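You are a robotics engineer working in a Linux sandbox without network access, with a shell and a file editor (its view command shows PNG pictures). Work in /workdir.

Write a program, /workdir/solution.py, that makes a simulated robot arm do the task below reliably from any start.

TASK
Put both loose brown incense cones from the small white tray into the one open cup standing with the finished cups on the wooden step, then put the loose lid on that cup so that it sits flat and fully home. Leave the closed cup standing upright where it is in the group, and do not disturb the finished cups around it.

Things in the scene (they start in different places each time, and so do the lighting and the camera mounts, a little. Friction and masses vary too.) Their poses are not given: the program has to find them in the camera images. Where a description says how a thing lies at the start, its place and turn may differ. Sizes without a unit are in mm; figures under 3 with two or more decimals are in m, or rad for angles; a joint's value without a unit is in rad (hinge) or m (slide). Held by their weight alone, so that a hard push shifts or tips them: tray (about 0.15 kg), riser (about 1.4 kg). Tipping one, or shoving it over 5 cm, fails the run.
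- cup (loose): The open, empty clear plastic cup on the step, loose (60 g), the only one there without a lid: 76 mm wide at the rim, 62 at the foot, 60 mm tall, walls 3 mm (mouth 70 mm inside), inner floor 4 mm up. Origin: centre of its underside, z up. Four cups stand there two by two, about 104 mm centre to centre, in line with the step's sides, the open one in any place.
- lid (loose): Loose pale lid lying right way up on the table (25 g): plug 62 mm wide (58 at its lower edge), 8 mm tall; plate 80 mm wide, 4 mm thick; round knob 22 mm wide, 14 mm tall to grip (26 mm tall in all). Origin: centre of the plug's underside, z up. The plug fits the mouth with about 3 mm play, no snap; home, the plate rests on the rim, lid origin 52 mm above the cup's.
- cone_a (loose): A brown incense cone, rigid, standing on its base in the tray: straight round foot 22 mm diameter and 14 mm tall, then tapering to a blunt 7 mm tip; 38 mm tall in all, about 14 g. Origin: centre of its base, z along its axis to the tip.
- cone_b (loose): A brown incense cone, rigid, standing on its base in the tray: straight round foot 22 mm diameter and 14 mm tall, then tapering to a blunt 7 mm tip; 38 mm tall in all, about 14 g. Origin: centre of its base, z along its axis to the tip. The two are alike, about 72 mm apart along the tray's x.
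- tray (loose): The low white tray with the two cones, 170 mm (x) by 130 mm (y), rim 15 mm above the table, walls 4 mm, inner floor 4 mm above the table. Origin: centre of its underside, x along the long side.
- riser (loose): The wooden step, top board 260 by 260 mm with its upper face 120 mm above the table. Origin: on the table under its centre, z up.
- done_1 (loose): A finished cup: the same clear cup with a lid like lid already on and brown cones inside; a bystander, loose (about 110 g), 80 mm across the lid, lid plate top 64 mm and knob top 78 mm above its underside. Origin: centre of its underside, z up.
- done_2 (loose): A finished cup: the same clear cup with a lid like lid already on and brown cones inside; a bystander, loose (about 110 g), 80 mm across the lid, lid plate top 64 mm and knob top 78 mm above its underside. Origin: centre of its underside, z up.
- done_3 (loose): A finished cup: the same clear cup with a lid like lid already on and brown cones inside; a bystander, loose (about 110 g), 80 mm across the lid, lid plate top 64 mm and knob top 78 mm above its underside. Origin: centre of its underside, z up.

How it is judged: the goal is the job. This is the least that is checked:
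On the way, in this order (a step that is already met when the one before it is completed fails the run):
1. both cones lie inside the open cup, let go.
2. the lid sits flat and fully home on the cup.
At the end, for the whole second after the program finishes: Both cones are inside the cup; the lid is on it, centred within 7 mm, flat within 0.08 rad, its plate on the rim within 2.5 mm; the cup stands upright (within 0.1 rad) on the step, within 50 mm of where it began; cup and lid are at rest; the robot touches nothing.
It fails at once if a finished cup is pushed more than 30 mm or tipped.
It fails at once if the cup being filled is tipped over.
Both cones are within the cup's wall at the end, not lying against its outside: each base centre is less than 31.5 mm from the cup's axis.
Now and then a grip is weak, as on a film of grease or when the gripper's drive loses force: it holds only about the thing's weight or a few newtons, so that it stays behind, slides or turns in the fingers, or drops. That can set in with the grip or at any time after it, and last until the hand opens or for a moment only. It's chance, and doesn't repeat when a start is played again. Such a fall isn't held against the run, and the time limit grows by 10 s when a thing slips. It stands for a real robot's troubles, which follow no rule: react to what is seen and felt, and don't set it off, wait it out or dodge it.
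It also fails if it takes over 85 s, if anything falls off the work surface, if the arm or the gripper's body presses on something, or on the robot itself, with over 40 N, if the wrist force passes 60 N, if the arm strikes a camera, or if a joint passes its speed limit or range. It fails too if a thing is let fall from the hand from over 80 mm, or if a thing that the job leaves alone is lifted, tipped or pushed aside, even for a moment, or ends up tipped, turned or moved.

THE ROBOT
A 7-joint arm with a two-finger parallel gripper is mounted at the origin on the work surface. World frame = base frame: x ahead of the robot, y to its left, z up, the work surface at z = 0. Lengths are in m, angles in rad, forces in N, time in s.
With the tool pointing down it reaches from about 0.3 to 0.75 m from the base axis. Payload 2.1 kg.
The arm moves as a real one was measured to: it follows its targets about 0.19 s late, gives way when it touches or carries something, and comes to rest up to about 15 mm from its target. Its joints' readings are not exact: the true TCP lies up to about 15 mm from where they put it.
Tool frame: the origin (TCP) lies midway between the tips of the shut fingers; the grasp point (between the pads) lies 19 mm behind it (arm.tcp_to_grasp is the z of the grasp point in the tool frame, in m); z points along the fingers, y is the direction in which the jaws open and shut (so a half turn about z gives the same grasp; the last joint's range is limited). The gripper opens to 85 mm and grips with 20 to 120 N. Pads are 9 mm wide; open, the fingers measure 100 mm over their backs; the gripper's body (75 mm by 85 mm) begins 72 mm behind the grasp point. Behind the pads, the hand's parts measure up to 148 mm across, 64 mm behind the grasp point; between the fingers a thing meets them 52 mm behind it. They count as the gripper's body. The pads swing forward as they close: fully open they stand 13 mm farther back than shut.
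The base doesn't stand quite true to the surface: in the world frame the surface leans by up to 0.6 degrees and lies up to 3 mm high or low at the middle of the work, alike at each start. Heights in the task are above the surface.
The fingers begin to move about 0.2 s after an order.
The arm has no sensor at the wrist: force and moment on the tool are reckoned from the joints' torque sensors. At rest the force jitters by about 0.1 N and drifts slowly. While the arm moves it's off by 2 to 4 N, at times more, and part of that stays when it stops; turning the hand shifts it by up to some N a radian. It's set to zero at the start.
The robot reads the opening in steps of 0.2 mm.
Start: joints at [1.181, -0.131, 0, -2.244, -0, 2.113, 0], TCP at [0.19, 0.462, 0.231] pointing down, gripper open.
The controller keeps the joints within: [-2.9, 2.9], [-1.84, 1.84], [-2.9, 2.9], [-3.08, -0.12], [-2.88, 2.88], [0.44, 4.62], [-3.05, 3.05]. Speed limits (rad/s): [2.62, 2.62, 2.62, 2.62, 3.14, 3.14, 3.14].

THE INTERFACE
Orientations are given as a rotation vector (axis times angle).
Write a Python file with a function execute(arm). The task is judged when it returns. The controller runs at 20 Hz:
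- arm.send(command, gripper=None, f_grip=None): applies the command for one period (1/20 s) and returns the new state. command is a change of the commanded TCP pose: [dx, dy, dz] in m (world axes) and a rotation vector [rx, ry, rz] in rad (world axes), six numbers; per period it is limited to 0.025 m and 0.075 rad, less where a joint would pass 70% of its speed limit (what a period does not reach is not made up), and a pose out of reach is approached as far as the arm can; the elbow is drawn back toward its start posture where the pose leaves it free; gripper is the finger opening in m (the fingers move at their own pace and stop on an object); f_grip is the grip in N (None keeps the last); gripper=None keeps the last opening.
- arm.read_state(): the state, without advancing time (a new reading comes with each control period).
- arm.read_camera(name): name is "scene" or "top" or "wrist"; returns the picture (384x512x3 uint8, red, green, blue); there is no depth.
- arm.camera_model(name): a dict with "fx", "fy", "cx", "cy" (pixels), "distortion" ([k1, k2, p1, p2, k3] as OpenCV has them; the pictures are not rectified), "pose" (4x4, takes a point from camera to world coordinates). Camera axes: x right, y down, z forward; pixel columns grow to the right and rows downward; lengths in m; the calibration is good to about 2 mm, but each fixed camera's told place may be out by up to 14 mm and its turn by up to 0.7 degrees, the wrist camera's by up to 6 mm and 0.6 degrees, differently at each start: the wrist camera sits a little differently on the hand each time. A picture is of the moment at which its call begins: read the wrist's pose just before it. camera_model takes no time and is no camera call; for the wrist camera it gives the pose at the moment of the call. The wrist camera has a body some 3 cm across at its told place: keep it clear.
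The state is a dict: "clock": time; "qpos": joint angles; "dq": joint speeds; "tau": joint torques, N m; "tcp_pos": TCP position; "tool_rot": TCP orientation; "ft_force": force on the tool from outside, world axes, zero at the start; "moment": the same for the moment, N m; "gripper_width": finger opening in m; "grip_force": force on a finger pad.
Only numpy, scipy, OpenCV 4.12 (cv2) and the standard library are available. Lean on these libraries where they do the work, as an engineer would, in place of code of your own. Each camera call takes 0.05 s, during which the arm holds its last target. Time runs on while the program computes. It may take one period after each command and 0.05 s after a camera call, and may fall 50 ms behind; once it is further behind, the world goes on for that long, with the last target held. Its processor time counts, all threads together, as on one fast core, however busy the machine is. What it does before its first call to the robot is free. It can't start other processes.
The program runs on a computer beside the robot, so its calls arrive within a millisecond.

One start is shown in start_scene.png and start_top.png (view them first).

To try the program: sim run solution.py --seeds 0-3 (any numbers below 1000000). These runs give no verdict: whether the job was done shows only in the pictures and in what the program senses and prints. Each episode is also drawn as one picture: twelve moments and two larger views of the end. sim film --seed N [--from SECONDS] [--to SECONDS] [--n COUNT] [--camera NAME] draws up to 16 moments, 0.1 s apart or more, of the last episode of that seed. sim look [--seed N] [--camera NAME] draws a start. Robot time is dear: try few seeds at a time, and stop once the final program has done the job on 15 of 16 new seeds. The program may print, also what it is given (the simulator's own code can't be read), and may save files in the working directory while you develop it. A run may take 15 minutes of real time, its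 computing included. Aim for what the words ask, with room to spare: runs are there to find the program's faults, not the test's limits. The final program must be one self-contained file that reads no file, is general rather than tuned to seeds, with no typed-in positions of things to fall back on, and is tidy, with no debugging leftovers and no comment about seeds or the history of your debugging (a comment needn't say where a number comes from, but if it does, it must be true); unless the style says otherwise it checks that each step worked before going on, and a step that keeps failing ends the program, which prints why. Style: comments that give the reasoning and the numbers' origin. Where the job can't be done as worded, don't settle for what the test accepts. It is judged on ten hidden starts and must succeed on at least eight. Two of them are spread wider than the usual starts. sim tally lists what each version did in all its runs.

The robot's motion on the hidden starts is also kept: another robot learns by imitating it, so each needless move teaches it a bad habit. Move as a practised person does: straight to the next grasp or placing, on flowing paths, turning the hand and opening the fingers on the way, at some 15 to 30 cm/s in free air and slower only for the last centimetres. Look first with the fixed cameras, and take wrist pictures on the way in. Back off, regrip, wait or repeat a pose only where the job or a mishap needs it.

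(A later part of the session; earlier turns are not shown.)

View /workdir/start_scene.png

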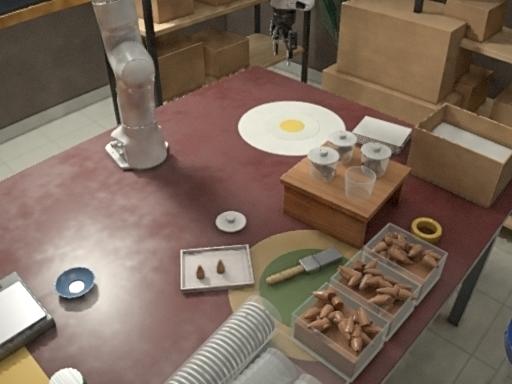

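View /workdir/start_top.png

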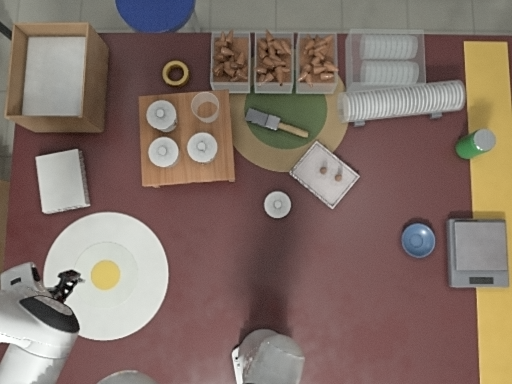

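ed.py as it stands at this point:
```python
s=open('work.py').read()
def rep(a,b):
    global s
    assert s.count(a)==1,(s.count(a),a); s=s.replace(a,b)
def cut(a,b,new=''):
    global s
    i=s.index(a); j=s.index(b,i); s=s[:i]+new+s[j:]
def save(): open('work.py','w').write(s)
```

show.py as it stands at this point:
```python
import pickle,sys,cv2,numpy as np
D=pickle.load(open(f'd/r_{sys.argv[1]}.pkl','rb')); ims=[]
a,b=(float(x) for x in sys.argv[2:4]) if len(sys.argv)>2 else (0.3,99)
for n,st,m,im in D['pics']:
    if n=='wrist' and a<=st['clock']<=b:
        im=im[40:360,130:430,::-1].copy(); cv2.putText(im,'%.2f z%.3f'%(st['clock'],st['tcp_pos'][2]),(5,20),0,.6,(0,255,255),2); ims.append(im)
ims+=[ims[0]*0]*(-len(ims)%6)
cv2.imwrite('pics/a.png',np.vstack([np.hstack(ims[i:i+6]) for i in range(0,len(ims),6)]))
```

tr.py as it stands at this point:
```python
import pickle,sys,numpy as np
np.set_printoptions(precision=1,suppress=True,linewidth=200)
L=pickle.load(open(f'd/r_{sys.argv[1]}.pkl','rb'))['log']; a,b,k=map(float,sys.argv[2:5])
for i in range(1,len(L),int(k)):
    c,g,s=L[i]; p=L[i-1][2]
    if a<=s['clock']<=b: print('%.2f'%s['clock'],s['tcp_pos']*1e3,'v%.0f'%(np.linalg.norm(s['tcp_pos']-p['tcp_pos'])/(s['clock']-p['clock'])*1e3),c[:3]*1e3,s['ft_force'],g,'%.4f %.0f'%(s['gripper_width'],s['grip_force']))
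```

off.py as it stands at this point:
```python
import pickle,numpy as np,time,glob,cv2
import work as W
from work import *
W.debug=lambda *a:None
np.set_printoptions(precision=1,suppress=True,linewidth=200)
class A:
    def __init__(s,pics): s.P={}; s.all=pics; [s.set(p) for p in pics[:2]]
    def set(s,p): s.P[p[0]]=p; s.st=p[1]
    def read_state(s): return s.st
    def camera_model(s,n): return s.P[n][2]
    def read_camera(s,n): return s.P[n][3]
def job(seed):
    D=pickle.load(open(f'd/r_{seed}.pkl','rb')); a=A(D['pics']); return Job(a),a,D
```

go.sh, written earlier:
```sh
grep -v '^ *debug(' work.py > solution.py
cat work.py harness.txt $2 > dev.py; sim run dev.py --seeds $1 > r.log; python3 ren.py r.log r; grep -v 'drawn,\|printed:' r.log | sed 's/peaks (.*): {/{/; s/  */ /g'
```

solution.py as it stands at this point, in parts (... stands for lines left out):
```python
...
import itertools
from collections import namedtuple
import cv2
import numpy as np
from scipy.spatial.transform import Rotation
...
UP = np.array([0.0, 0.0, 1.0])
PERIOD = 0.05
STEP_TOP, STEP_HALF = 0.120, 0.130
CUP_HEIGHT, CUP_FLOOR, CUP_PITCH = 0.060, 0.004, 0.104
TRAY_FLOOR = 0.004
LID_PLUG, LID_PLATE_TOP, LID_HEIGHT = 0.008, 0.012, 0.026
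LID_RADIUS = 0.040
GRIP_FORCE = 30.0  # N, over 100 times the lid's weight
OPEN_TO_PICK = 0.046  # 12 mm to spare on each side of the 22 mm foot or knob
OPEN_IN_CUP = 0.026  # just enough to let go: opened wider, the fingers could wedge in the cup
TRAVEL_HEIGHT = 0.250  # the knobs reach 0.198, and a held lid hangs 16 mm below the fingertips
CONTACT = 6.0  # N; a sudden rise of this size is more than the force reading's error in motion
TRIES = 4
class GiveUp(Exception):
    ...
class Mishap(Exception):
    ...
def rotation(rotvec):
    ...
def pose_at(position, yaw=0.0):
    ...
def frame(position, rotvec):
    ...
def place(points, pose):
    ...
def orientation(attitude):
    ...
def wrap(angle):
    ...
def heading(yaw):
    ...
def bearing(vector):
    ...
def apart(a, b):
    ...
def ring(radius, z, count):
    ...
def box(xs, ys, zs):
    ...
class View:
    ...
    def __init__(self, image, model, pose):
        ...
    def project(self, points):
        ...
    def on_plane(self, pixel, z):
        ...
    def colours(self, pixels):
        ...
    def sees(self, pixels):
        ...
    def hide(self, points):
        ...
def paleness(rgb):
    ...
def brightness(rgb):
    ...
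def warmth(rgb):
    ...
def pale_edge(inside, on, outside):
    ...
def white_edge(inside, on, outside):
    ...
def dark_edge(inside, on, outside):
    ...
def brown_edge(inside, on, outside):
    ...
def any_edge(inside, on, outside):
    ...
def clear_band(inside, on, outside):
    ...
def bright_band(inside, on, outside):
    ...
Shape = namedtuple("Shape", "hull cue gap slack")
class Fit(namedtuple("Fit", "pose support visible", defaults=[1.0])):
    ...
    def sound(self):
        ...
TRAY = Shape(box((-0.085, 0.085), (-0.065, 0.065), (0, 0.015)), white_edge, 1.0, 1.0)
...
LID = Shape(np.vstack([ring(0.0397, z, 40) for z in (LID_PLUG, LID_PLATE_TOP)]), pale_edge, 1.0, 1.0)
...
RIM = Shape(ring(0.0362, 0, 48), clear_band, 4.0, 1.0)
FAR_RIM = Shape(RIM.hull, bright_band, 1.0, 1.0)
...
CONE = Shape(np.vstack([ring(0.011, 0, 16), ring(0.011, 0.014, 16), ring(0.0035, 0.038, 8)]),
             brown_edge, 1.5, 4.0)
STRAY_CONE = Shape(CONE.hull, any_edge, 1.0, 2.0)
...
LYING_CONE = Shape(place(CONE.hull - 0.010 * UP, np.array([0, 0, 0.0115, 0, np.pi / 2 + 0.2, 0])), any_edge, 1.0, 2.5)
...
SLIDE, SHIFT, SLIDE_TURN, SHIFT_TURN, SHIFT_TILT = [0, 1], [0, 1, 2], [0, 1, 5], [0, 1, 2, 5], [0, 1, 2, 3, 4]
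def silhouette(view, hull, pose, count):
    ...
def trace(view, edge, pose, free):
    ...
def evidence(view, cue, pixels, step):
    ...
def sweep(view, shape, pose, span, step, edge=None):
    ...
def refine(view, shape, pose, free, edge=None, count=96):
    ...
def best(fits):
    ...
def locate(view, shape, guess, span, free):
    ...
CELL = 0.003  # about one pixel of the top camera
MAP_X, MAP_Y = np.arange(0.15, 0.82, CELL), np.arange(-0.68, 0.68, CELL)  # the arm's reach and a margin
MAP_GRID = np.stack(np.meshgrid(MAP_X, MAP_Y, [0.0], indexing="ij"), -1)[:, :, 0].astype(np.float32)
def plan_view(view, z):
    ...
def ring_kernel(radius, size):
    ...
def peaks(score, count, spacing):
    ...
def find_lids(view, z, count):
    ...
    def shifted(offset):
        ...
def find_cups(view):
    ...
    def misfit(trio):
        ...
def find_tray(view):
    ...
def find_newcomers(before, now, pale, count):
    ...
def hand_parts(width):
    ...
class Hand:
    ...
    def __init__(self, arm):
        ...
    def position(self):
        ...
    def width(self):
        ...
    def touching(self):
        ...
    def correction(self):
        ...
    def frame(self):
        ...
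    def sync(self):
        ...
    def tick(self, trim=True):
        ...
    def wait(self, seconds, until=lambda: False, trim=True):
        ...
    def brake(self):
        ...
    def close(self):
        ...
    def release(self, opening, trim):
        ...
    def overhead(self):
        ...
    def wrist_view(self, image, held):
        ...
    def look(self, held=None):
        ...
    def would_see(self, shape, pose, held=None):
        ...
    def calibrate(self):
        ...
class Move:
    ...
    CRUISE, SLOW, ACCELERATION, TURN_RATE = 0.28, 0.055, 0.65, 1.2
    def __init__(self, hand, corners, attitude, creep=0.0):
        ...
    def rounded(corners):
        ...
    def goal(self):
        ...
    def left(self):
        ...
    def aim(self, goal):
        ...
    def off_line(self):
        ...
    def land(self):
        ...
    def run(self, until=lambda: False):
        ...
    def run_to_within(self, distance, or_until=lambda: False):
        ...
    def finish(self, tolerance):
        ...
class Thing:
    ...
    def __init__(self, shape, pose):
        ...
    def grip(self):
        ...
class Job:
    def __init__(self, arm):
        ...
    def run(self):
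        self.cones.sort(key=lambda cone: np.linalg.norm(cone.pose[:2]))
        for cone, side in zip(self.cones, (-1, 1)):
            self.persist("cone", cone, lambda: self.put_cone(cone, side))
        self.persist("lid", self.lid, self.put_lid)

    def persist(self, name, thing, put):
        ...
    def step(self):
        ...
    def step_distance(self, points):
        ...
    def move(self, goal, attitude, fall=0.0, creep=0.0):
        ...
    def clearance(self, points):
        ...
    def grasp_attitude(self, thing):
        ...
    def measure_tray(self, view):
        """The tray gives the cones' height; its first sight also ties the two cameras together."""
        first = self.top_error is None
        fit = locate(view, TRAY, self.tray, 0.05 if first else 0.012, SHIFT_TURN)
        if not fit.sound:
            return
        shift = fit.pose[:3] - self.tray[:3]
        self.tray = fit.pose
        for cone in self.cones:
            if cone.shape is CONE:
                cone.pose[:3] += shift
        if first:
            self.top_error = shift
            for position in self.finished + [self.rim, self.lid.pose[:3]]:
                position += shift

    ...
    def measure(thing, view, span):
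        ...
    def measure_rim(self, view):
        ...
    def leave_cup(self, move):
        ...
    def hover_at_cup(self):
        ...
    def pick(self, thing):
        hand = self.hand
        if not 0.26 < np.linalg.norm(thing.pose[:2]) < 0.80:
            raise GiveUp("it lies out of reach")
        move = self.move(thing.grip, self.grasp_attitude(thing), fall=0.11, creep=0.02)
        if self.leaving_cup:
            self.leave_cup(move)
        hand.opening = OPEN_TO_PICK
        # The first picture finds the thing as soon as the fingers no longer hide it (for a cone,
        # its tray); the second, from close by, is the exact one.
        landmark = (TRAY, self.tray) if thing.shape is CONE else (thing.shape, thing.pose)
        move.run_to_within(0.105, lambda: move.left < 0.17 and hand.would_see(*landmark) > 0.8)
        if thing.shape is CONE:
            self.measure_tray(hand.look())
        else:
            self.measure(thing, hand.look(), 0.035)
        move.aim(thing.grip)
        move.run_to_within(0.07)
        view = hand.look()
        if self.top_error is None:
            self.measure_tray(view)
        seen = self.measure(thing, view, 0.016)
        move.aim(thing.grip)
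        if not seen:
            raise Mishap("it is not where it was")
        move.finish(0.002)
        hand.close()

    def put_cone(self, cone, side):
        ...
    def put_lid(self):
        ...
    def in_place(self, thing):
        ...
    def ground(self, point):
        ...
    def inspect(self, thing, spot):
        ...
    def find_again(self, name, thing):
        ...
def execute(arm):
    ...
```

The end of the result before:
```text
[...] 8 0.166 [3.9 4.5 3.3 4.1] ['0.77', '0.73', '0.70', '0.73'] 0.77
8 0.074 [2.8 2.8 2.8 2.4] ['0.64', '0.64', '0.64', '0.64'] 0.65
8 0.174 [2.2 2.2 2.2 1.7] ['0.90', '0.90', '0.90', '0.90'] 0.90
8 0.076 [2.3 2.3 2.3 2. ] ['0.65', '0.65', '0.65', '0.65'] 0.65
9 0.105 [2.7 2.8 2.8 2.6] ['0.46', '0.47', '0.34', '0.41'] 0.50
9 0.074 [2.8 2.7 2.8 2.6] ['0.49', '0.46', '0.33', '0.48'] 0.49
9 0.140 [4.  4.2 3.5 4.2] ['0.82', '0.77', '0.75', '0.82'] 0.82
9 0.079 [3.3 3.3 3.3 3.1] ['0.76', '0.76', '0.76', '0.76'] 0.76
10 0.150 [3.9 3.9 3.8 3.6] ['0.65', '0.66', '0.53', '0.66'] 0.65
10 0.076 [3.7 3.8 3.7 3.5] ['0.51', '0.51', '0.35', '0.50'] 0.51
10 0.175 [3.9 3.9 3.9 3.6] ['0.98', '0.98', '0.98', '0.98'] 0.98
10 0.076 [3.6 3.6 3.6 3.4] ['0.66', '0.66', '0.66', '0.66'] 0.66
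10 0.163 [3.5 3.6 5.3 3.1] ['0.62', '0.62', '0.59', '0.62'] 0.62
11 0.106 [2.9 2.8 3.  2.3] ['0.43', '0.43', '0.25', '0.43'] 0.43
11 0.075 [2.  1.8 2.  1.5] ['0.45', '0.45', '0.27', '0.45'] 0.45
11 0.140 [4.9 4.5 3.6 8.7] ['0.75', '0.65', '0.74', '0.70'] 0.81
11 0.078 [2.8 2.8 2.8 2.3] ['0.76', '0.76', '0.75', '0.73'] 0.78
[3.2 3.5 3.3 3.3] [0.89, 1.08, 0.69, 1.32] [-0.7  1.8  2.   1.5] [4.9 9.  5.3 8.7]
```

```bash
cd /workdir; python3 - <<'E'
from ed import *
rep("        if self.top_error is None:\n            self.measure_tray(view)","        if thing.shape is CONE:\n            self.measure_tray(view)")
rep("        self.cones.sort(key=lambda cone: np.linalg.norm(cone.pose[:2]))","        # The farther cone first: above it, the fingers hide less of the tray.\n        self.cones.sort(key=lambda cone: -np.linalg.norm(cone.pose[:2]))")
rep("0.05 if first else 0.012, SHIFT_TURN)","0.05 if first else 0.01, SHIFT_TURN)")
save()
E
sed -i 's/_st\[.left.\]=2/_st["left"]=3/; s/0\.032/0.034/g' drop.txt
(cat drop.txt; echo 'PLAN={560626:(None,.02,.05),298456:(.06,None,.015),963666:(None,.11,.10),993785:(-.03,.04,None)}') > d1.txt; bash go.sh 0,1,3,4 d1.txt
```

```text
seed 0: ran (52.6 s)
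 {'wrist_N': 9.91, 'joint_speed': 0.4}
 560626
 pads [ 4.2 -1.2 -1.8 0. 0. -7.5] s0.92/1.00
 tray [ 541.8 -181.5 3.4 0. 0. -2512.2] s0.80/0.80
 tray [ 539.7 -182. 3.3 0. 0. -2508. ] s0.77/0.77
 thing [ 582.1 -170.4 7.3 0. 0. 0. ] s0.93/1.00
 closed 4.55 0.0196 30.03 [0.5 1.4 0.2]
 rim [490.9 362.8 187.9 0. 0. 0. ] s0.58/0.60 [484.1 349.1 229.3]
 release 8.7 0.0189 [-2.9 -2.9 4.6] True
 rim [490.3 363.2 188.6 0. 0. 0. ] s0.61/0.65 [482.4 352.4 209.8]
 tray [ 540.2 -181.1 4.2 0. 0. -2509.3] s0.69/0.69
 tray [ 539.8 -180.7 3.9 0. 0. -2507.7] s0.59/0.59
 thing [ 511.9 -175.9 7.9 0. 0. 0. ] s0.96/1.00
 closed 13.0 0.0196 29.591 [0.7 0.6 0.4]
 INJECT 1 13.4 [ 0.5157 -0.1758 0.0212]
 14.1 s, cone: it slipped out of the fingers
 newcomers [519. 397. 0. 0. 0. 0.] s0.96/1.00 [ 585. -110. 0. 0. 0. 0.] s0.87/1.00 [489. 418. 0. 0. 0. 0.] s0.30/1.00 [819. 496. 0. 0. 0. 0.] s0.25/1.00
 spot [ 583.3 -116.7 7.9] [ 582.9 -121.2 7.9 0. 0. 2145.2] s0.90/1.00 True
 thing [ 582.1 -120.1 7.9 0. 0. 2053.1] s0.77/1.00
 thing [ 582.3 -120.5 7.9 0. 0. 2166.7] s0.92/1.00
 closed 23.2 0.0229 29.5599 [ 2.5 1.2 -0.9]
 rim [490.2 361.5 186.7 0. 0. 0. ] s0.79/0.79 [520.4 273.7 265.6]
 rim [490.5 363.4 188. 0. 0. 0. ] s0.47/0.72 [504. 362.2 229.8]
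 landed 26.8 [ 2.2 0.9 20.2]
 rim [491.7 361.6 185.8 0. 0. 0. ] s0.91/1.00 [574.2 301.3 272. ]
 rim [491.7 361.7 186.1 0. 0. 0. ] s0.97/1.00 [570.3 308.4 270.5]
 rim [490.4 363.3 187.7 0. 0. 0. ] s0.77/0.77 [503.2 358.8 231. ]
 release 33.5 0.0196 [-0.4 0.1 0.2] True
 rim [490. 364. 187.6 0. 0. 0. ] s0.67/0.81 [504.3 362.6 209. ]
 thing [557.3 9.3 5.7 0. 0. 0. ] s1.00/1.00
 thing [555.8 10.3 5.2 0. 0. 0. ] s0.96/0.96
 closed 38.2 0.0194 29.8892 [0.8 0.8 1. ]
 INJECT 2 38.75 [0.5593 0.0146 0.0554]
 39.4 s, lid: it slipped out of the fingers
 newcomers [801. 259. 0. 0. 0. 0.] s1.00/1.00 [549. 79. 0. 0. 0. 0.] s0.83/1.00 [753. 172. 0. 0. 0. 0.] s0.62/1.00 [720. 316. 0. 0. 0. 0.] s0.52/1.00
 spot [548.7 64.7 3.9] [549.5 66.8 6. 8.4 -8.9 0. ] s1.00/1.00 False
 thing [549.5 66.8 6. 8.4 -8.9 0. ] s1.00/1.00
 thing [549.1 68.1 5.2 8.4 -8.9 0. ] s0.90/0.90
 closed 47.0 0.0194 30.0235 [0.8 0.6 0.6]
 held [ 0.5 -0.2 16.6] [489.2 358.9 230.5 0. 0. 0. ] s0.65/0.70
 release 50.35 0.0194 [-0.8 -0.4 1.9] False
 seated [ 0.3 -1.2 -7.8] [490.3 362.8 179.8 -5.8 6.4 0. ] s0.90/0.90
 Both cones are in the cup and its lid is home.
seed 1: ran (38.75 s)
 {'wrist_N': 3.9, 'joint_speed': 0.45}
 298456
 pads [ 3.6 4.6 -0.8 0. 0. -5.6] s1.00/1.00
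 tray [ 577.6 -131.3 3.5 0. 0. -2883.8] s0.77/0.77
 tray [ 575.2 -132.2 3.5 0. 0. -2876.5] s0.77/0.77
 thing [ 599.1 -122.6 7.5 0. 0. 0. ] s0.98/1.00
 closed 5.05 0.0194 30.1799 [ 0.9 -0.5 0.3]
 INJECT 0 5.7 [ 0.5988 -0.1112 0.0719]
 6.3 s, cone: it slipped out of the fingers
 newcomers [573. 10. 0. 0. 0. 0.] s0.95/1.00 [351. 325. 0. 0. 0. 0.] s0.30/1.00 [540. 289. 0. 0. 0. 0.] s0.20/1.00 [363. 214. 0. 0. 0. 0.] s0.19/1.00
 spot [591.3 -16. 3.5] [ 590.1 -12.6 3.5 0. 0. 5604.8] s0.98/1.00 True
 thing [ 596.1 -17. 3.5 0. 0. 5717. ] s0.80/1.00
 thing [ 590.7 -13.3 3.5 0. 0. 5692.5] s0.81/1.00
 closed 14.05 0.0196 30.6951 [-0.9 1.6 0.1]
 rim [443.2 144.9 185.2 0. 0. 0. ] s0.76/0.76 [503.8 79. 253.7]
 rim [443.6 147.8 186.6 0. 0. 0. ] s0.43/0.61 [430.7 148.1 225.8]
 release 17.35 0.0196 [-0.8 1.1 -0. ] True
 rim [442.9 148.1 186.4 0. 0. 0. ] s0.51/0.70 [431.8 152.4 208. ]
 tray [ 575.5 -131.5 4. 0. 0. -2876.4] s0.61/0.61
 tray [ 575.1 -131.3 3.8 0. 0. -2875.6] s0.56/0.56
 thing [ 539.2 -143. 7.8 0. 0. 0. ] s0.90/1.00
 closed 20.85 0.0194 29.8026 [-1. 1.2 -0.1]
 rim [442.1 144.6 186.6 0. 0. 0. ] s0.96/1.00 [479. 62.4 250.9]
 rim [442.9 146.6 186.6 0. 0. 0. ] s0.76/0.76 [457.1 150.9 215.3]
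 release 24.1 0.0194 [-1.5 0.3 1. ] True
 rim [442.9 146.7 186.7 0. 0. 0. ] s0.84/0.84 [456.8 148.3 211.1]
 thing [ 590.4 -384.4 6.4 0. 0. 0. ] s0.79/0.79
 thing [ 588.4 -384.5 6.4 0. 0. 0. ] s0.90/0.90
 INJECT 2 28.55 [ 0.5881 -0.3831 0.0224]
 closed 28.6 0.0194 30.2013 [-0. 1. 0.3]
 29.2 s, lid: it slipped out of the fingers
 spot [ 588.4 -384.5 6.4] [ 589.2 -385.3 6.1 -6.2 0.9 0. ] s1.00/1.00 False
 thing [ 589.1 -385.4 6.2 -6.2 0.9 0. ] s1.00/1.00
 thing [ 589. -385.1 6.1 -6.2 0.9 0. ] s0.94/0.94
 closed 32.7 0.0194 30.1552 [ 1.4 -0.9 0.6]
 held [ 1.4 0.5 17.2] [440.3 142.4 229.5 0. 0. 0. ] s0.72/0.72
 release 36.5 0.0194 [-0.7 0.8 0.2] False
 seated [-0.5 0.4 -8.1] [442.4 147. 178.6 -3.2 9.5 0. ] s0.92/0.92
 Both cones are in the cup and its lid is home.
seed 3: ran (47.9 s)
 {'wrist_N': 3.47, 'joint_speed': 0.35}
 963666
 pads [ 0.8 0.3 -2.5 0. 0. -3.7] s1.00/1.00
 tray [ 581.2 -106.5 4.2 0. 0. 19.7] s0.84/0.84
 tray [ 579.4 -107.3 3.7 0. 0. 23.5] s0.66/0.66
 thing [ 608.2 -122.9 7.7 0. 0. 0. ] s0.99/1.00
 closed 4.6 0.0196 30.3498 [-0. 1.5 0.2]
 5.2 s, cone: it slipped out of the fingers
 spot [ 608.2 -122.9 7.7] [ 609.7 -122.3 7.7 0. 0. 4033. ] s0.90/1.00 True
 thing [ 607.1 -126.2 7.7 0. 0. 4148.2] s0.91/1.00
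 thing [ 608. -125.6 7.7 0. 0. 4151.4] s0.84/1.00
 closed 9.1 0.0188 28.7762 [ 0.9 -0.6 -0.1]
 rim [454.1 228.3 186.2 0. 0. 0. ] s0.61/0.61 [453.1 211.6 259.4]
 rim [454. 229. 186.9 0. 0. 0. ] s0.73/0.73 [441.2 234.1 228.4]
 release 12.6 0.0188 [-1.4 0. 0.6] True
 rim [453.4 228.7 187.4 0. 0. 0. ] s0.78/0.78 [442.7 231.5 211.8]
 tray [ 582.4 -106.1 3.9 0. 0. 23.1] s0.48/0.48
 tray [ 581.8 -105.8 3.6 0. 0. 24.9] s0.48/0.48
 thing [ 537.5 -115.5 7.6 0. 0. 0. ] s0.91/1.00
 closed 18.05 0.0196 30.2278 [ 0.1 0.3 -0.6]
 INJECT 1 18.9 [ 0.529 -0.0571 0.1173]
 19.6 s, cone: it slipped out of the fingers
 newcomers [453. 241. 0. 0. 0. 0.] s0.98/1.00 [516. 157. 0. 0. 0. 0.] s0.44/1.00 [489. 244. 0. 0. 0. 0.] s0.29/1.00 [468. 274. 0. 0. 0. 0.] s0.29/1.00
 rim [453.5 228.5 186.6 0. 0. 0. ] s0.99/1.00 [464.9 244.8 248. ]
 in cup [448.5 227.1 130.6 0. 0. 0. ] s0.85/1.00 False
 in cup [ 475.4 222.5 130.6 0. 0. -213.5] s0.69/0.90 True
 thing [ 600.7 -329.3 5.9 0. 0. 0. ] s0.78/0.78
 thing [ 598.8 -329.4 5.9 0. 0. 0. ] s0.93/0.93
 closed 27.95 0.0194 30.3045 [ 0.4 -0.4 -0.8]
 28.4 s, lid: it slipped out of the fingers
 spot [ 598.8 -329.4 5.9] [ 598.6 -331.4 6.2 -1.2 9.2 0. ] s1.00/1.00 False
 thing [ 598.5 -331.5 6.2 -1.2 9.2 0. ] s1.00/1.00
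 thing [ 598.5 -331.3 5.9 -1.2 9.2 0. ] s0.95/0.95
 closed 32.1 0.0194 30.3582 [ 1.1 -0.6 0.3]
 INJECT 2 33.0 [ 0.5858 -0.2595 0.1061]
 33.6 s, lid: it slipped out of the fingers
 newcomers [ 537. -131. 0. 0. 0. 0.] s0.71/1.00 [ 636. -128. 0. 0. 0. 0.] s0.16/1.00 [ 732. -416. 0. 0. 0. 0.] s0.12/1.00 [ 747. -578. 0. 0. 0. 0.] s0.07/1.00
 spot [ 540.9 -126.4 7.6] [ 556.4 -122.5 8.6 15.2 7.6 0. ] s1.00/1.00 False
 thing [ 556.4 -122.6 8.6 15.2 7.6 0. ] s1.00/1.00
 thing [ 556.1 -122.4 8.5 15.2 7.6 0. ] s0.93/0.93
 closed 42.55 0.0194 30.2963 [1.2 0.5 0.4]
 held [ 0.1 0.3 16.2] [454. 225.3 230.9 0. 0. 0. ] s0.59/0.69
 release 45.65 0.0194 [-1.5 -0.1 2.9] False
 seated [-2.1 -1.2 -7.9] [451.4 227.3 178.7 -8.9 4.5 0. ] s0.91/0.91
 Both cones are in the cup and its lid is home.
seed 4: ran (35.95 s)
 {'wrist_N': 5.08, 'joint_speed': 0.3}
 993785
 pads [-0.1 0.4 4.7 0. 0. -7.9] s0.98/1.00
 tray [ 481.3 -145.3 0.1 0. 0. -3016.6] s0.68/0.75
 tray [ 479.4 -145.1 2.9 0. 0. -3015.3] s0.69/0.69
 thing [ 501.8 -134.7 6.9 0. 0. 0. ] s0.95/1.00
 closed 4.2 0.0194 29.5288 [-0.4 1.1 1.3]
 INJECT 0 6.9 [0.4775 0.3861 0.2431]
 rim [479.8 422.5 189.2 0. 0. 0. ] s0.49/0.62 [476.3 392.1 238.5]
 7.6 s, cone: it slipped out of the fingers
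 rim [479.6 424.2 188.2 0. 0. 0. ] s0.99/1.00 [484.4 426.3 255.6]
 in cup [472.8 429.5 132.2 0. 0. 882.7] s0.88/1.00 True
 tray [ 479.7 -145.1 3.3 0. 0. -3015.6] s0.64/0.64
 tray [ 479.1 -144.8 3.2 0. 0. -3013.4] s0.60/0.60
 thing [ 453.4 -165.2 7.2 0. 0. 0. ] s0.92/1.00
 closed 12.4 0.0196 29.8899 [-0.5 0.7 0.1]
 INJECT 1 12.95 [ 0.4574 -0.1596 0.0419]
 13.6 s, cone: it slipped out of the fingers
 newcomers [483. 478. 0. 0. 0. 0.] s0.96/1.00 [ 426. -119. 0. 0. 0. 0.] s0.75/1.00 [681. 160. 0. 0. 0. 0.] s0.45/1.00 [549. 229. 0. 0. 0. 0.] s0.39/1.00
 spot [ 444.6 -127. 7.2] [ 439.8 -126. 7.2 0. 0. 5821.5] s0.92/1.00 True
 thing [ 439.8 -126.2 7.2 0. 0. 5825.3] s0.92/1.00
 thing [ 439.5 -125.3 7.2 0. 0. 5840.2] s0.93/1.00
 closed 22.6 0.0194 30.1211 [0.4 0.5 0.7]
 rim [479.5 423.8 187.5 0. 0. 0. ] s0.45/0.59 [480.2 406.6 244.7]
 release 26.55 0.0194 [-1. -2. 0.3] True
 rim [480.2 421.6 189.1 0. 0. 0. ] s0.54/0.67 [483.7 408.7 209.7]
 thing [515.6 10.1 5.5 0. 0. 0. ] s1.00/1.00
 thing [513.6 10.3 5.5 0. 0. 0. ] s0.95/0.95
 closed 30.4 0.0194 29.9533 [-1.8 0.3 0.6]
 held [-0.8 -1.2 16.9] [481. 420. 228.2 0. 0. 0. ] s0.64/0.64
 release 33.7 0.0194 [-1. -1.2 1.1] False
 seated [ 0.6 -0.9 -8.9] [480.7 420.7 180.2 0.8 -2.5 0. ] s0.86/0.86
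 Both cones are in the cup and its lid is home.
4 run
```

```bash
cd /workdir; python3 show.py 3 4 26; cp pics/a.png pics/b.png; python3 show.py 0 6 35;  python3 tr.py 0 7.2 9.2 2; python3 tr.py 3 4.5 5.6 1; python3 tr.py 3 27.9 28.6 1
```

View /workdir/pics/b.png

View /workdir/pics/a.png

```text
7.20 [490.9 327.2 249.9] v188 [-1.   4.6 -6.8] [ 3.8  0.9 -0.6] 0.0 0.0189 34
7.30 [486.5 340.2 241.3] v156 [-0.3  2.2 -8. ] [ 3.1 -2.8 -0.8] 0.0 0.0189 34
7.40 [484.1 349.1 229.3] v152 [-0.4  0.4 -4.8] [ 3.  -1.6 -0.4] 0.0 0.0189 34
7.55 [484.5 356.4 210. ] v123 [-2.1 -0.5 -1. ] [ 3.4  0.4 -1.5] 0.0 0.0189 34
7.65 [485.2 357.5 202.2] v64 [-1.5 -0.6 -0.9] [ 4.2 -0.6 -1.9] 0.0 0.0189 34
7.75 [485.1 357.1 199.2] v23 [-1.  -0.5 -0.9] [ 3.9 -0.5 -1.7] 0.0 0.0189 34
7.85 [484.6 357.  197.7] v16 [-0.8 -0.4 -1.4] [ 4.2 -0.5 -0.9] 0.0 0.0189 34
7.95 [483.8 357.1 195.6] v25 [-0.6 -0.4 -1.6] [ 3.7 -0.7 -1. ] 0.0 0.0189 34
8.05 [482.7 356.8 192.8] v32 [-0.3 -0.3 -2.1] [ 4.2 -0.3 -0.6] 0.0 0.0189 34
8.15 [481.7 356.1 189.3] v38 [-0.2 -0.1 -2.3] [ 3.6 -0.6 -0.4] 0.0 0.0189 34
8.25 [480.9 355.1 185.6] v40 [-0.1  0.  -2.6] [ 2.3 -1.9  0.2] 0.0 0.0189 34
8.35 [480.1 354.  181.7] v41 [ 0.   0.2 -2.8] [ 2.5 -2.2  0.5] 0.0 0.0189 34
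8.45 [479.2 353.2 177.7] v41 [ 0.1  0.3 -3. ] [ 2.5 -1.2  0.3] 0.0 0.0189 34
8.55 [478.2 352.4 173.7] v42 [ 0.   0.2 -0.7] [ 2.9 -0.6 -0.4] 0.0 0.0189 34
8.65 [477.4 352.  170. ] v37 [ 0.2  0.3 -0.6] [ 2.5 -1.7 -0.6] 0.026 0.0189 34
8.75 [477.  352.  167.3] v23 [-0.1 -0.1  0.1] [ 2.9 -1.1 -1.2] 0.026 0.0189 34
8.85 [477.2 352.2 166. ] v11 [-0.1 -0.1  0.1] [ 2.9 -0.9 -0.7] 0.026 0.0260 0
8.95 [477.5 352.2 165.7] v3 [0.2 0.3 2.4] [ 2.5 -1.2 -0.5] 0.026 0.0260 0
9.05 [477.6 352.2 165.7] v1 [-0.4 -0.1  6.5] [ 2.4 -1.7 -0.6] 0.026 0.0260 0
9.15 [478.3 352.8 166.7] v24 [-0.6 -0.3 10.6] [ 2.6 -1.1 -1.4] 0.026 0.0260 0
4.50 [ 607.7 -121.    12.9] v12 [-0.2  0.   0.1] [-1.7 -3.2 -0.4] 0.0 0.0251 0
4.55 [ 607.8 -121.1   12.8] v3 [-0.1  0.   0.1] [-1.1 -3.2  0.7] 0.0 0.0196 30
4.60 [ 608.1 -121.3   12.9] v9 [-0.1  0.   0.1] [-1.6 -2.8  3.4] 0.0 0.0196 30
4.65 [ 608.3 -121.4   12.8] v3 [-0.4 -0.4  1.4] [-2.3 -2.   4.5] 0.0 0.0196 30
4.70 [ 608.4 -121.5   12.8] v5 [-0.5 -0.3  2.9] [-2.  -2.2  3.2] 0.0 0.0196 30
4.75 [ 608.5 -121.6   12.7] v3 [-0.8 -0.1  4.9] [-1.5 -2.   2. ] 0.0 0.0196 30
4.80 [ 608.5 -121.7   12.7] v3 [-0.9  0.   6.8] [-1.5 -1.9 -0.7] 0.0 0.0211 7
4.85 [ 608.5 -122.2   12.9] v9 [-1.   0.1  8.7] [-1.5 -1.6 -0.8] 0.0 0.0216 1
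4.90 [ 608.9 -122.8   14. ] v27 [-1.2  0.8  9.1] [-1.9 -1.8 -1.9] 0.0 0.0216 1
4.95 [ 610.  -123.7   16.6] v60 [-2.5  2.8  9.2] [-1.6 -2.8 -3. ] 0.0 0.0216 1
5.00 [ 611.3 -124.3   21.1] v94 [-4.   4.8  9.9] [-1.  -2.9 -4. ] 0.0 0.0214 1
5.05 [ 612.3 -124.4   27.5] v129 [-5.4  6.7 10.6] [ 1.6 -3.3 -2.9] 0.0 0.0174 1
5.10 [ 612.8 -123.6   35.7] v165 [-6.5  8.4 10.9] [ 1.4 -4.1 -1.9] 0.0 0.0122 1
5.15 [ 612.4 -121.2   45.3] v198 [-7.2  9.7 10.8] [ 0.5 -4.  -2.8] 0.0 0.0062 1
5.20 [ 610.7 -117.1   55.9] v230 [-7.1 10.   9.8] [ 0.3 -3.1 -2.5] 0.0 0.0003 0
5.25 [ 607.7 -111.1   67.1] v261 [-5.2  8.1  7.6] [ 0.2 -3.1 -2.1] 0.0 0.0000 0
5.30 [ 603.5 -103.2   78.6] v291 [-3.4  6.1  5.6] [ 0.8 -3.5 -1.1] 0.0 0.0000 0
5.35 [598.6 -93.9  89.9] v309 [-1.8  4.2  3.6] [ 0.3 -3.4 -2.1] 0.0 0.0000 0
5.40 [593.4 -84.  100.5] v308 [-0.3  2.2  1.6] [ 0.1 -2.8 -0.8] 0.0 0.0000 0
5.45 [588.4 -74.6 109.8] v283 [ 1.   0.2 -0.3] [ 1.2 -2.5 -0.1] 0.0 0.0000 0
5.50 [583.9 -66.5 117.2] v236 [ 2.9 -2.2 -1.4] [-0.3 -2.  -1.4] 0.046 0.0000 0
5.55 [580.3 -60.7 122.5] v174 [ 3.6 -3.2 -1.4] [ 0.  -0.8 -0.3] 0.046 0.0000 0
5.60 [577.8 -57.5 125.6] v102 [ 4.8 -4.5 -1.3] [ 0.2 -1.  -0.9] 0.046 0.0000 0
27.90 [ 599.1 -329.6   21. ] v4 [-0.  0.  0.] [-0.8 -4.4 -1.6] 0.0 0.0194 31
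27.95 [ 599.2 -329.8   21.2] v6 [-0.  0.  0.] [-0.9 -4.7 -1.9] 0.0 0.0194 30
28.00 [ 599.2 -329.7   21. ] v5 [-0.5  0.3  1.9] [-1.2 -4.   1.3] 0.0 0.0194 31
28.05 [ 599.2 -329.8   21. ] v1 [-0.5  0.3  3.2] [-1.6 -3.9  0.3] 0.0 0.0194 31
28.10 [ 599.2 -329.8   20.9] v2 [-0.7  0.4  5.1] [-1.4 -4.2 -1.7] 0.0 0.0194 31
28.15 [ 599.1 -329.9   20.9] v2 [-0.8  0.5  6.9] [-1.2 -3.9 -2.5] 0.0 0.0213 7
28.20 [ 599.3 -330.1   21.4] v11 [-0.8  0.5  8.7] [-1.2 -4.4 -2.6] 0.0 0.0219 1
28.25 [ 599.8 -330.6   23.1] v37 [-0.9  1.1  8.2] [-0.4 -4.5 -3.6] 0.0 0.0219 1
28.30 [ 601.  -331.4   26.4] v73 [-1.9  3.4  7.8] [-0.  -3.8 -3. ] 0.0 0.0217 1
28.35 [ 602.4 -332.1   31.5] v106 [-3.   5.8  7.8] [ 0.3 -3.6 -2.6] 0.0 0.0177 0
28.40 [ 603.3 -332.    38.1] v132 [-4.   7.8  7.5] [ 0.2 -3.  -2.2] 0.0 0.0055 0
28.45 [ 603.6 -330.9   45.7] v154 [-4.7  9.7  7.3] [ 0.4 -2.7 -3.2] 0.0 0.0002 0
28.50 [ 603.1 -328.1   53.9] v174 [-3.1  7.2  5.4] [ 0.3 -4.  -1.1] 0.0 0.0000 0
28.55 [ 601.8 -323.6   62.3] v193 [-1.7  4.7  3.5] [ 0.7 -4.1 -1.9] 0.0 0.0000 0
28.60 [ 599.8 -317.6   70.6] v208 [-0.5  2.4  1.7] [ 0.5 -3.6 -1.9] 0.0 0.0000 0
```

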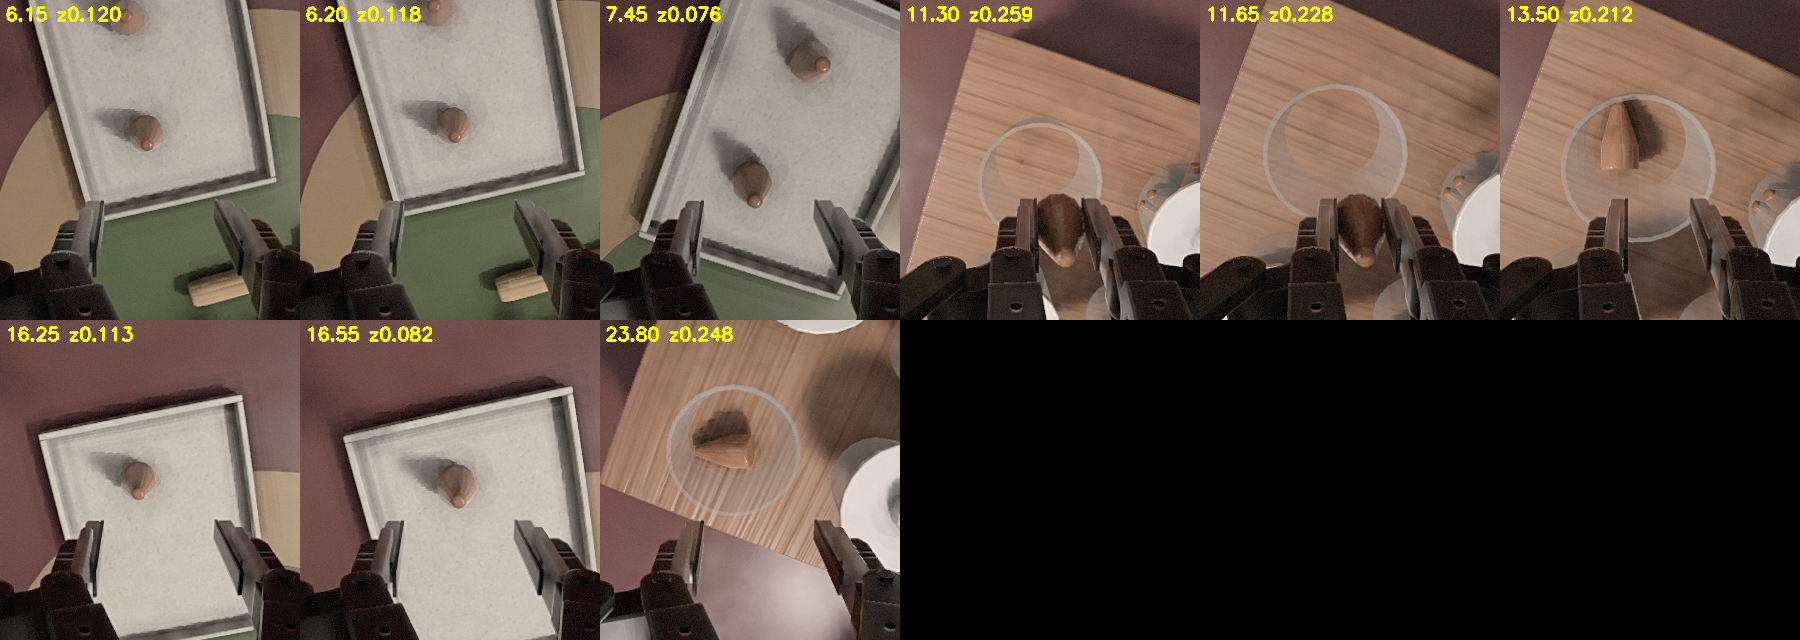

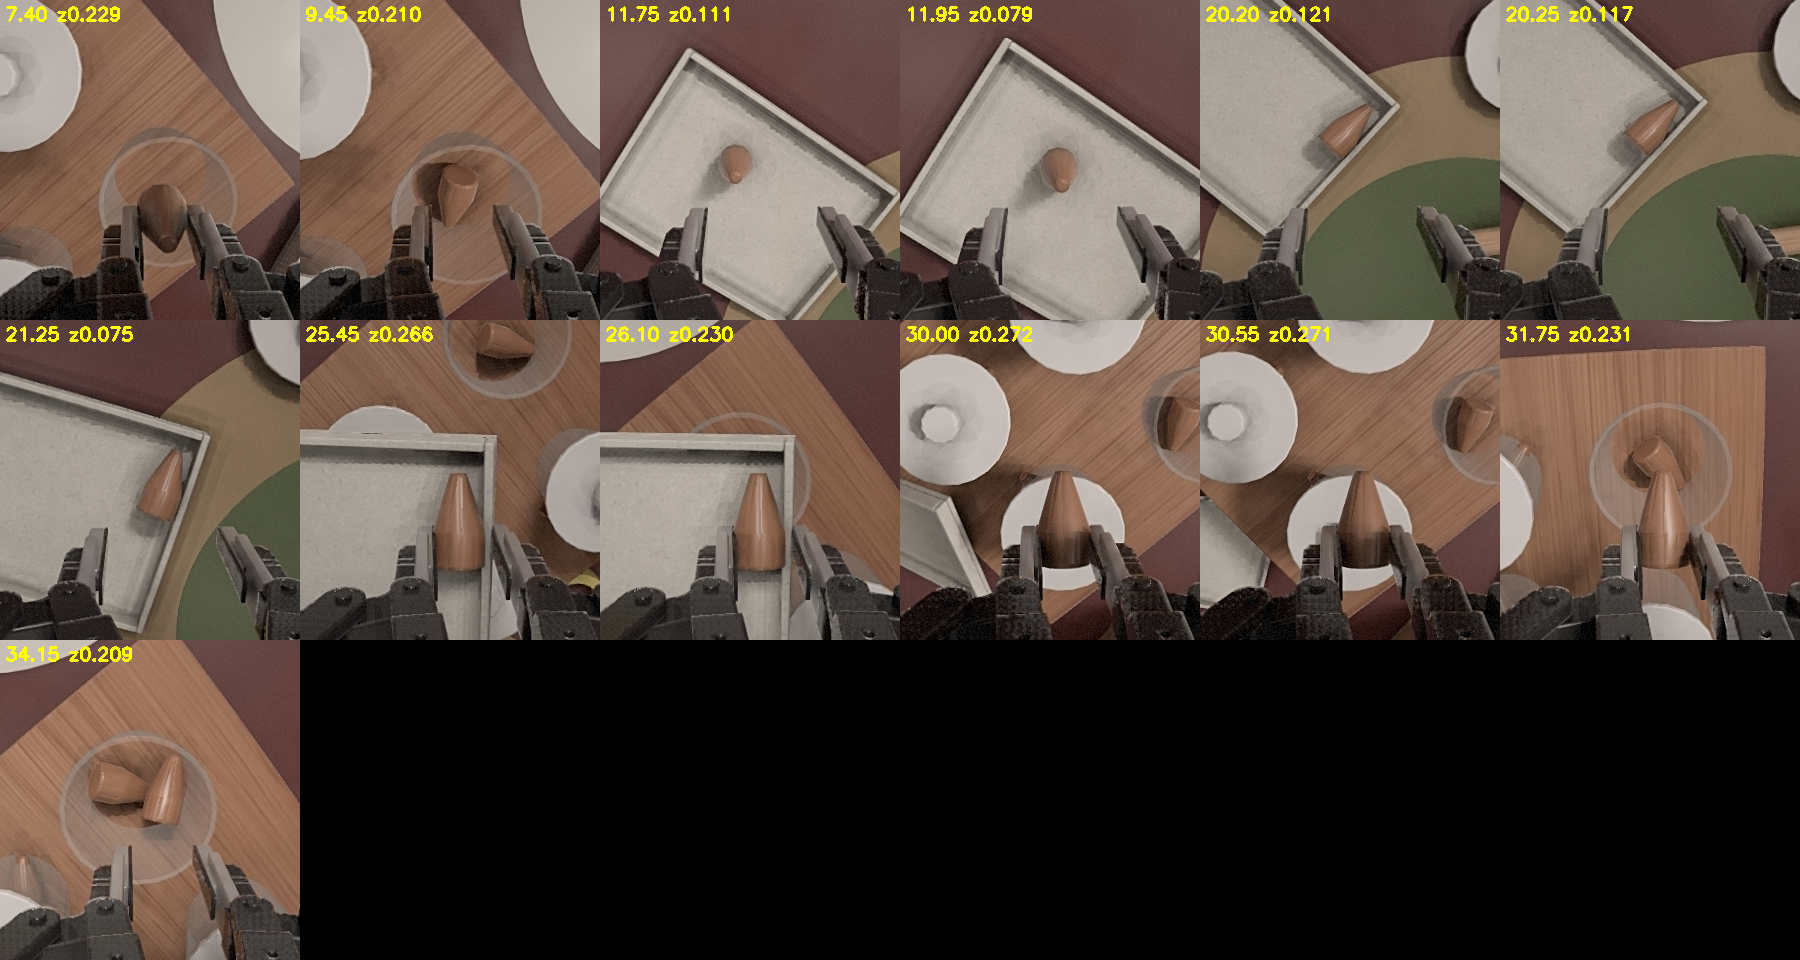

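```bash
cd /workdir; python3 tr.py 0 4.4 7.2 1 | awk '{print $1,$(NF-1),$NF}' | tr '\n' ';'; cat > t17.py <<'E'
from off import *
import re
# collect views: (name, view, spot)
S=[]
RIMS={0:(.4905,.363,.188),1:(.443,.147,.1866),2:(.421,.4265,.189),3:(.4536,.2286,.187),4:(.4800,.4227,.188),5:(.4914,.4235,.1885),6:(.5175,.1776,.187),7:(.5185,.401,.189),8:(.5725,.2215,.188),9:(.513,.373,.189),10:(.618,.0727,.1865),11:(.548,.329,.189)}
SP={(3,6.15):(.6082,-.1229,.0077),(0,20.2):(.5833,-.1167,.0079)}
for seed in range(12):
    j,a,D=job(seed); r=np.array(RIMS[seed]); P=D['pics']
    for k,p in enumerate(P[2:-3],2):
        if p[0]!='wrist': continue
        a.set(p); t=round(p[1]['clock'],2); pos=p[1]['tcp_pos']
        if apart(pos,r)<.04 and p[1]['gripper_width']>.024 and k<len(P)-4: S.append((f'{seed} {t}',j.hand.look(),r-.056*UP))
        elif (seed,t) in SP: S.append((f'{seed} {t}',j.hand.look(),np.array(SP[seed,t])))
        elif P[k-1][0]=='top' and pos[2]<.14 and seed in(1,4): S.append((f'{seed} {t}',j.hand.look(),np.array({1:(.5913,-.016,.0035),4:(.4446,-.127,.0072)}[seed])))
pickle.dump(S,open('d/cones.pkl','wb'))
E
python3 t17.py; cat > t18.py <<'E'
from off import *
ims=[]
for n,v,spot in pickle.load(open('d/cones.pkl','rb')):
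    t=time.time(); sh,f=find_cone(v,spot,.02); t=time.time()-t
    c=v.project(spot+.01*UP).astype(int); im=cv2.resize(v.image[c[1]-50:c[1]+50,c[0]-50:c[0]+50],None,fx=2.5,fy=2.5,interpolation=cv2.INTER_CUBIC)
    for q in (v.project(place(silhouette(v,sh.hull,f.pose,20)[0],f.pose))-c+50.5)*2.5: cv2.circle(im,tuple(int(x) for x in q),1,(0,255,0),-1)
    cv2.putText(im,'%s %s %.2f'%(n,'L' if sh is LYING_CONE else 'S',f.support),(3,16),0,.55,(0,255,255),2); ims.append(im)
print(t)
ims+=[ims[0]*0]*(-len(ims)%7)
cv2.imwrite('pics/a.png',np.vstack([np.hstack(ims[i:i+7]) for i in range(0,len(ims),7)])[:,:,::-1])
E
python3 t18.py
```

View /workdir/pics/a.png

```text
4.40 0.0326 0;4.45 0.0251 0;4.50 0.0196 30;4.55 0.0196 30;4.60 0.0196 30;4.65 0.0196 30;4.70 0.0196 30;4.75 0.0196 30;4.80 0.0196 30;4.85 0.0196 30;4.90 0.0196 30;4.95 0.0196 30;5.00 0.0196 30;5.05 0.0196 30;5.10 0.0197 26;5.15 0.0214 5;5.20 0.0199 20;5.25 0.0189 34;5.30 0.0189 34;5.35 0.0189 34;5.40 0.0189 34;5.45 0.0189 34;5.50 0.0189 34;5.55 0.0189 34;5.60 0.0189 34;5.65 0.0189 34;5.70 0.0189 34;5.75 0.0189 34;5.80 0.0189 34;5.85 0.0189 34;5.90 0.0189 34;5.95 0.0189 34;6.00 0.0189 34;6.05 0.0189 34;6.10 0.0189 34;6.15 0.0189 34;6.20 0.0189 34;6.25 0.0189 34;6.30 0.0189 34;6.35 0.0189 34;6.40 0.0189 34;6.45 0.0189 34;6.50 0.0189 34;6.55 0.0189 34;6.60 0.0189 34;6.65 0.0189 34;6.70 0.0189 34;6.75 0.0189 34;6.80 0.0189 34;6.85 0.0189 34;6.90 0.0189 34;6.95 0.0189 34;7.00 0.0189 34;7.05 0.0189 34;7.10 0.0189 34;7.15 0.0189 34;7.20 0.0189 34;0.15351533889770508
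```

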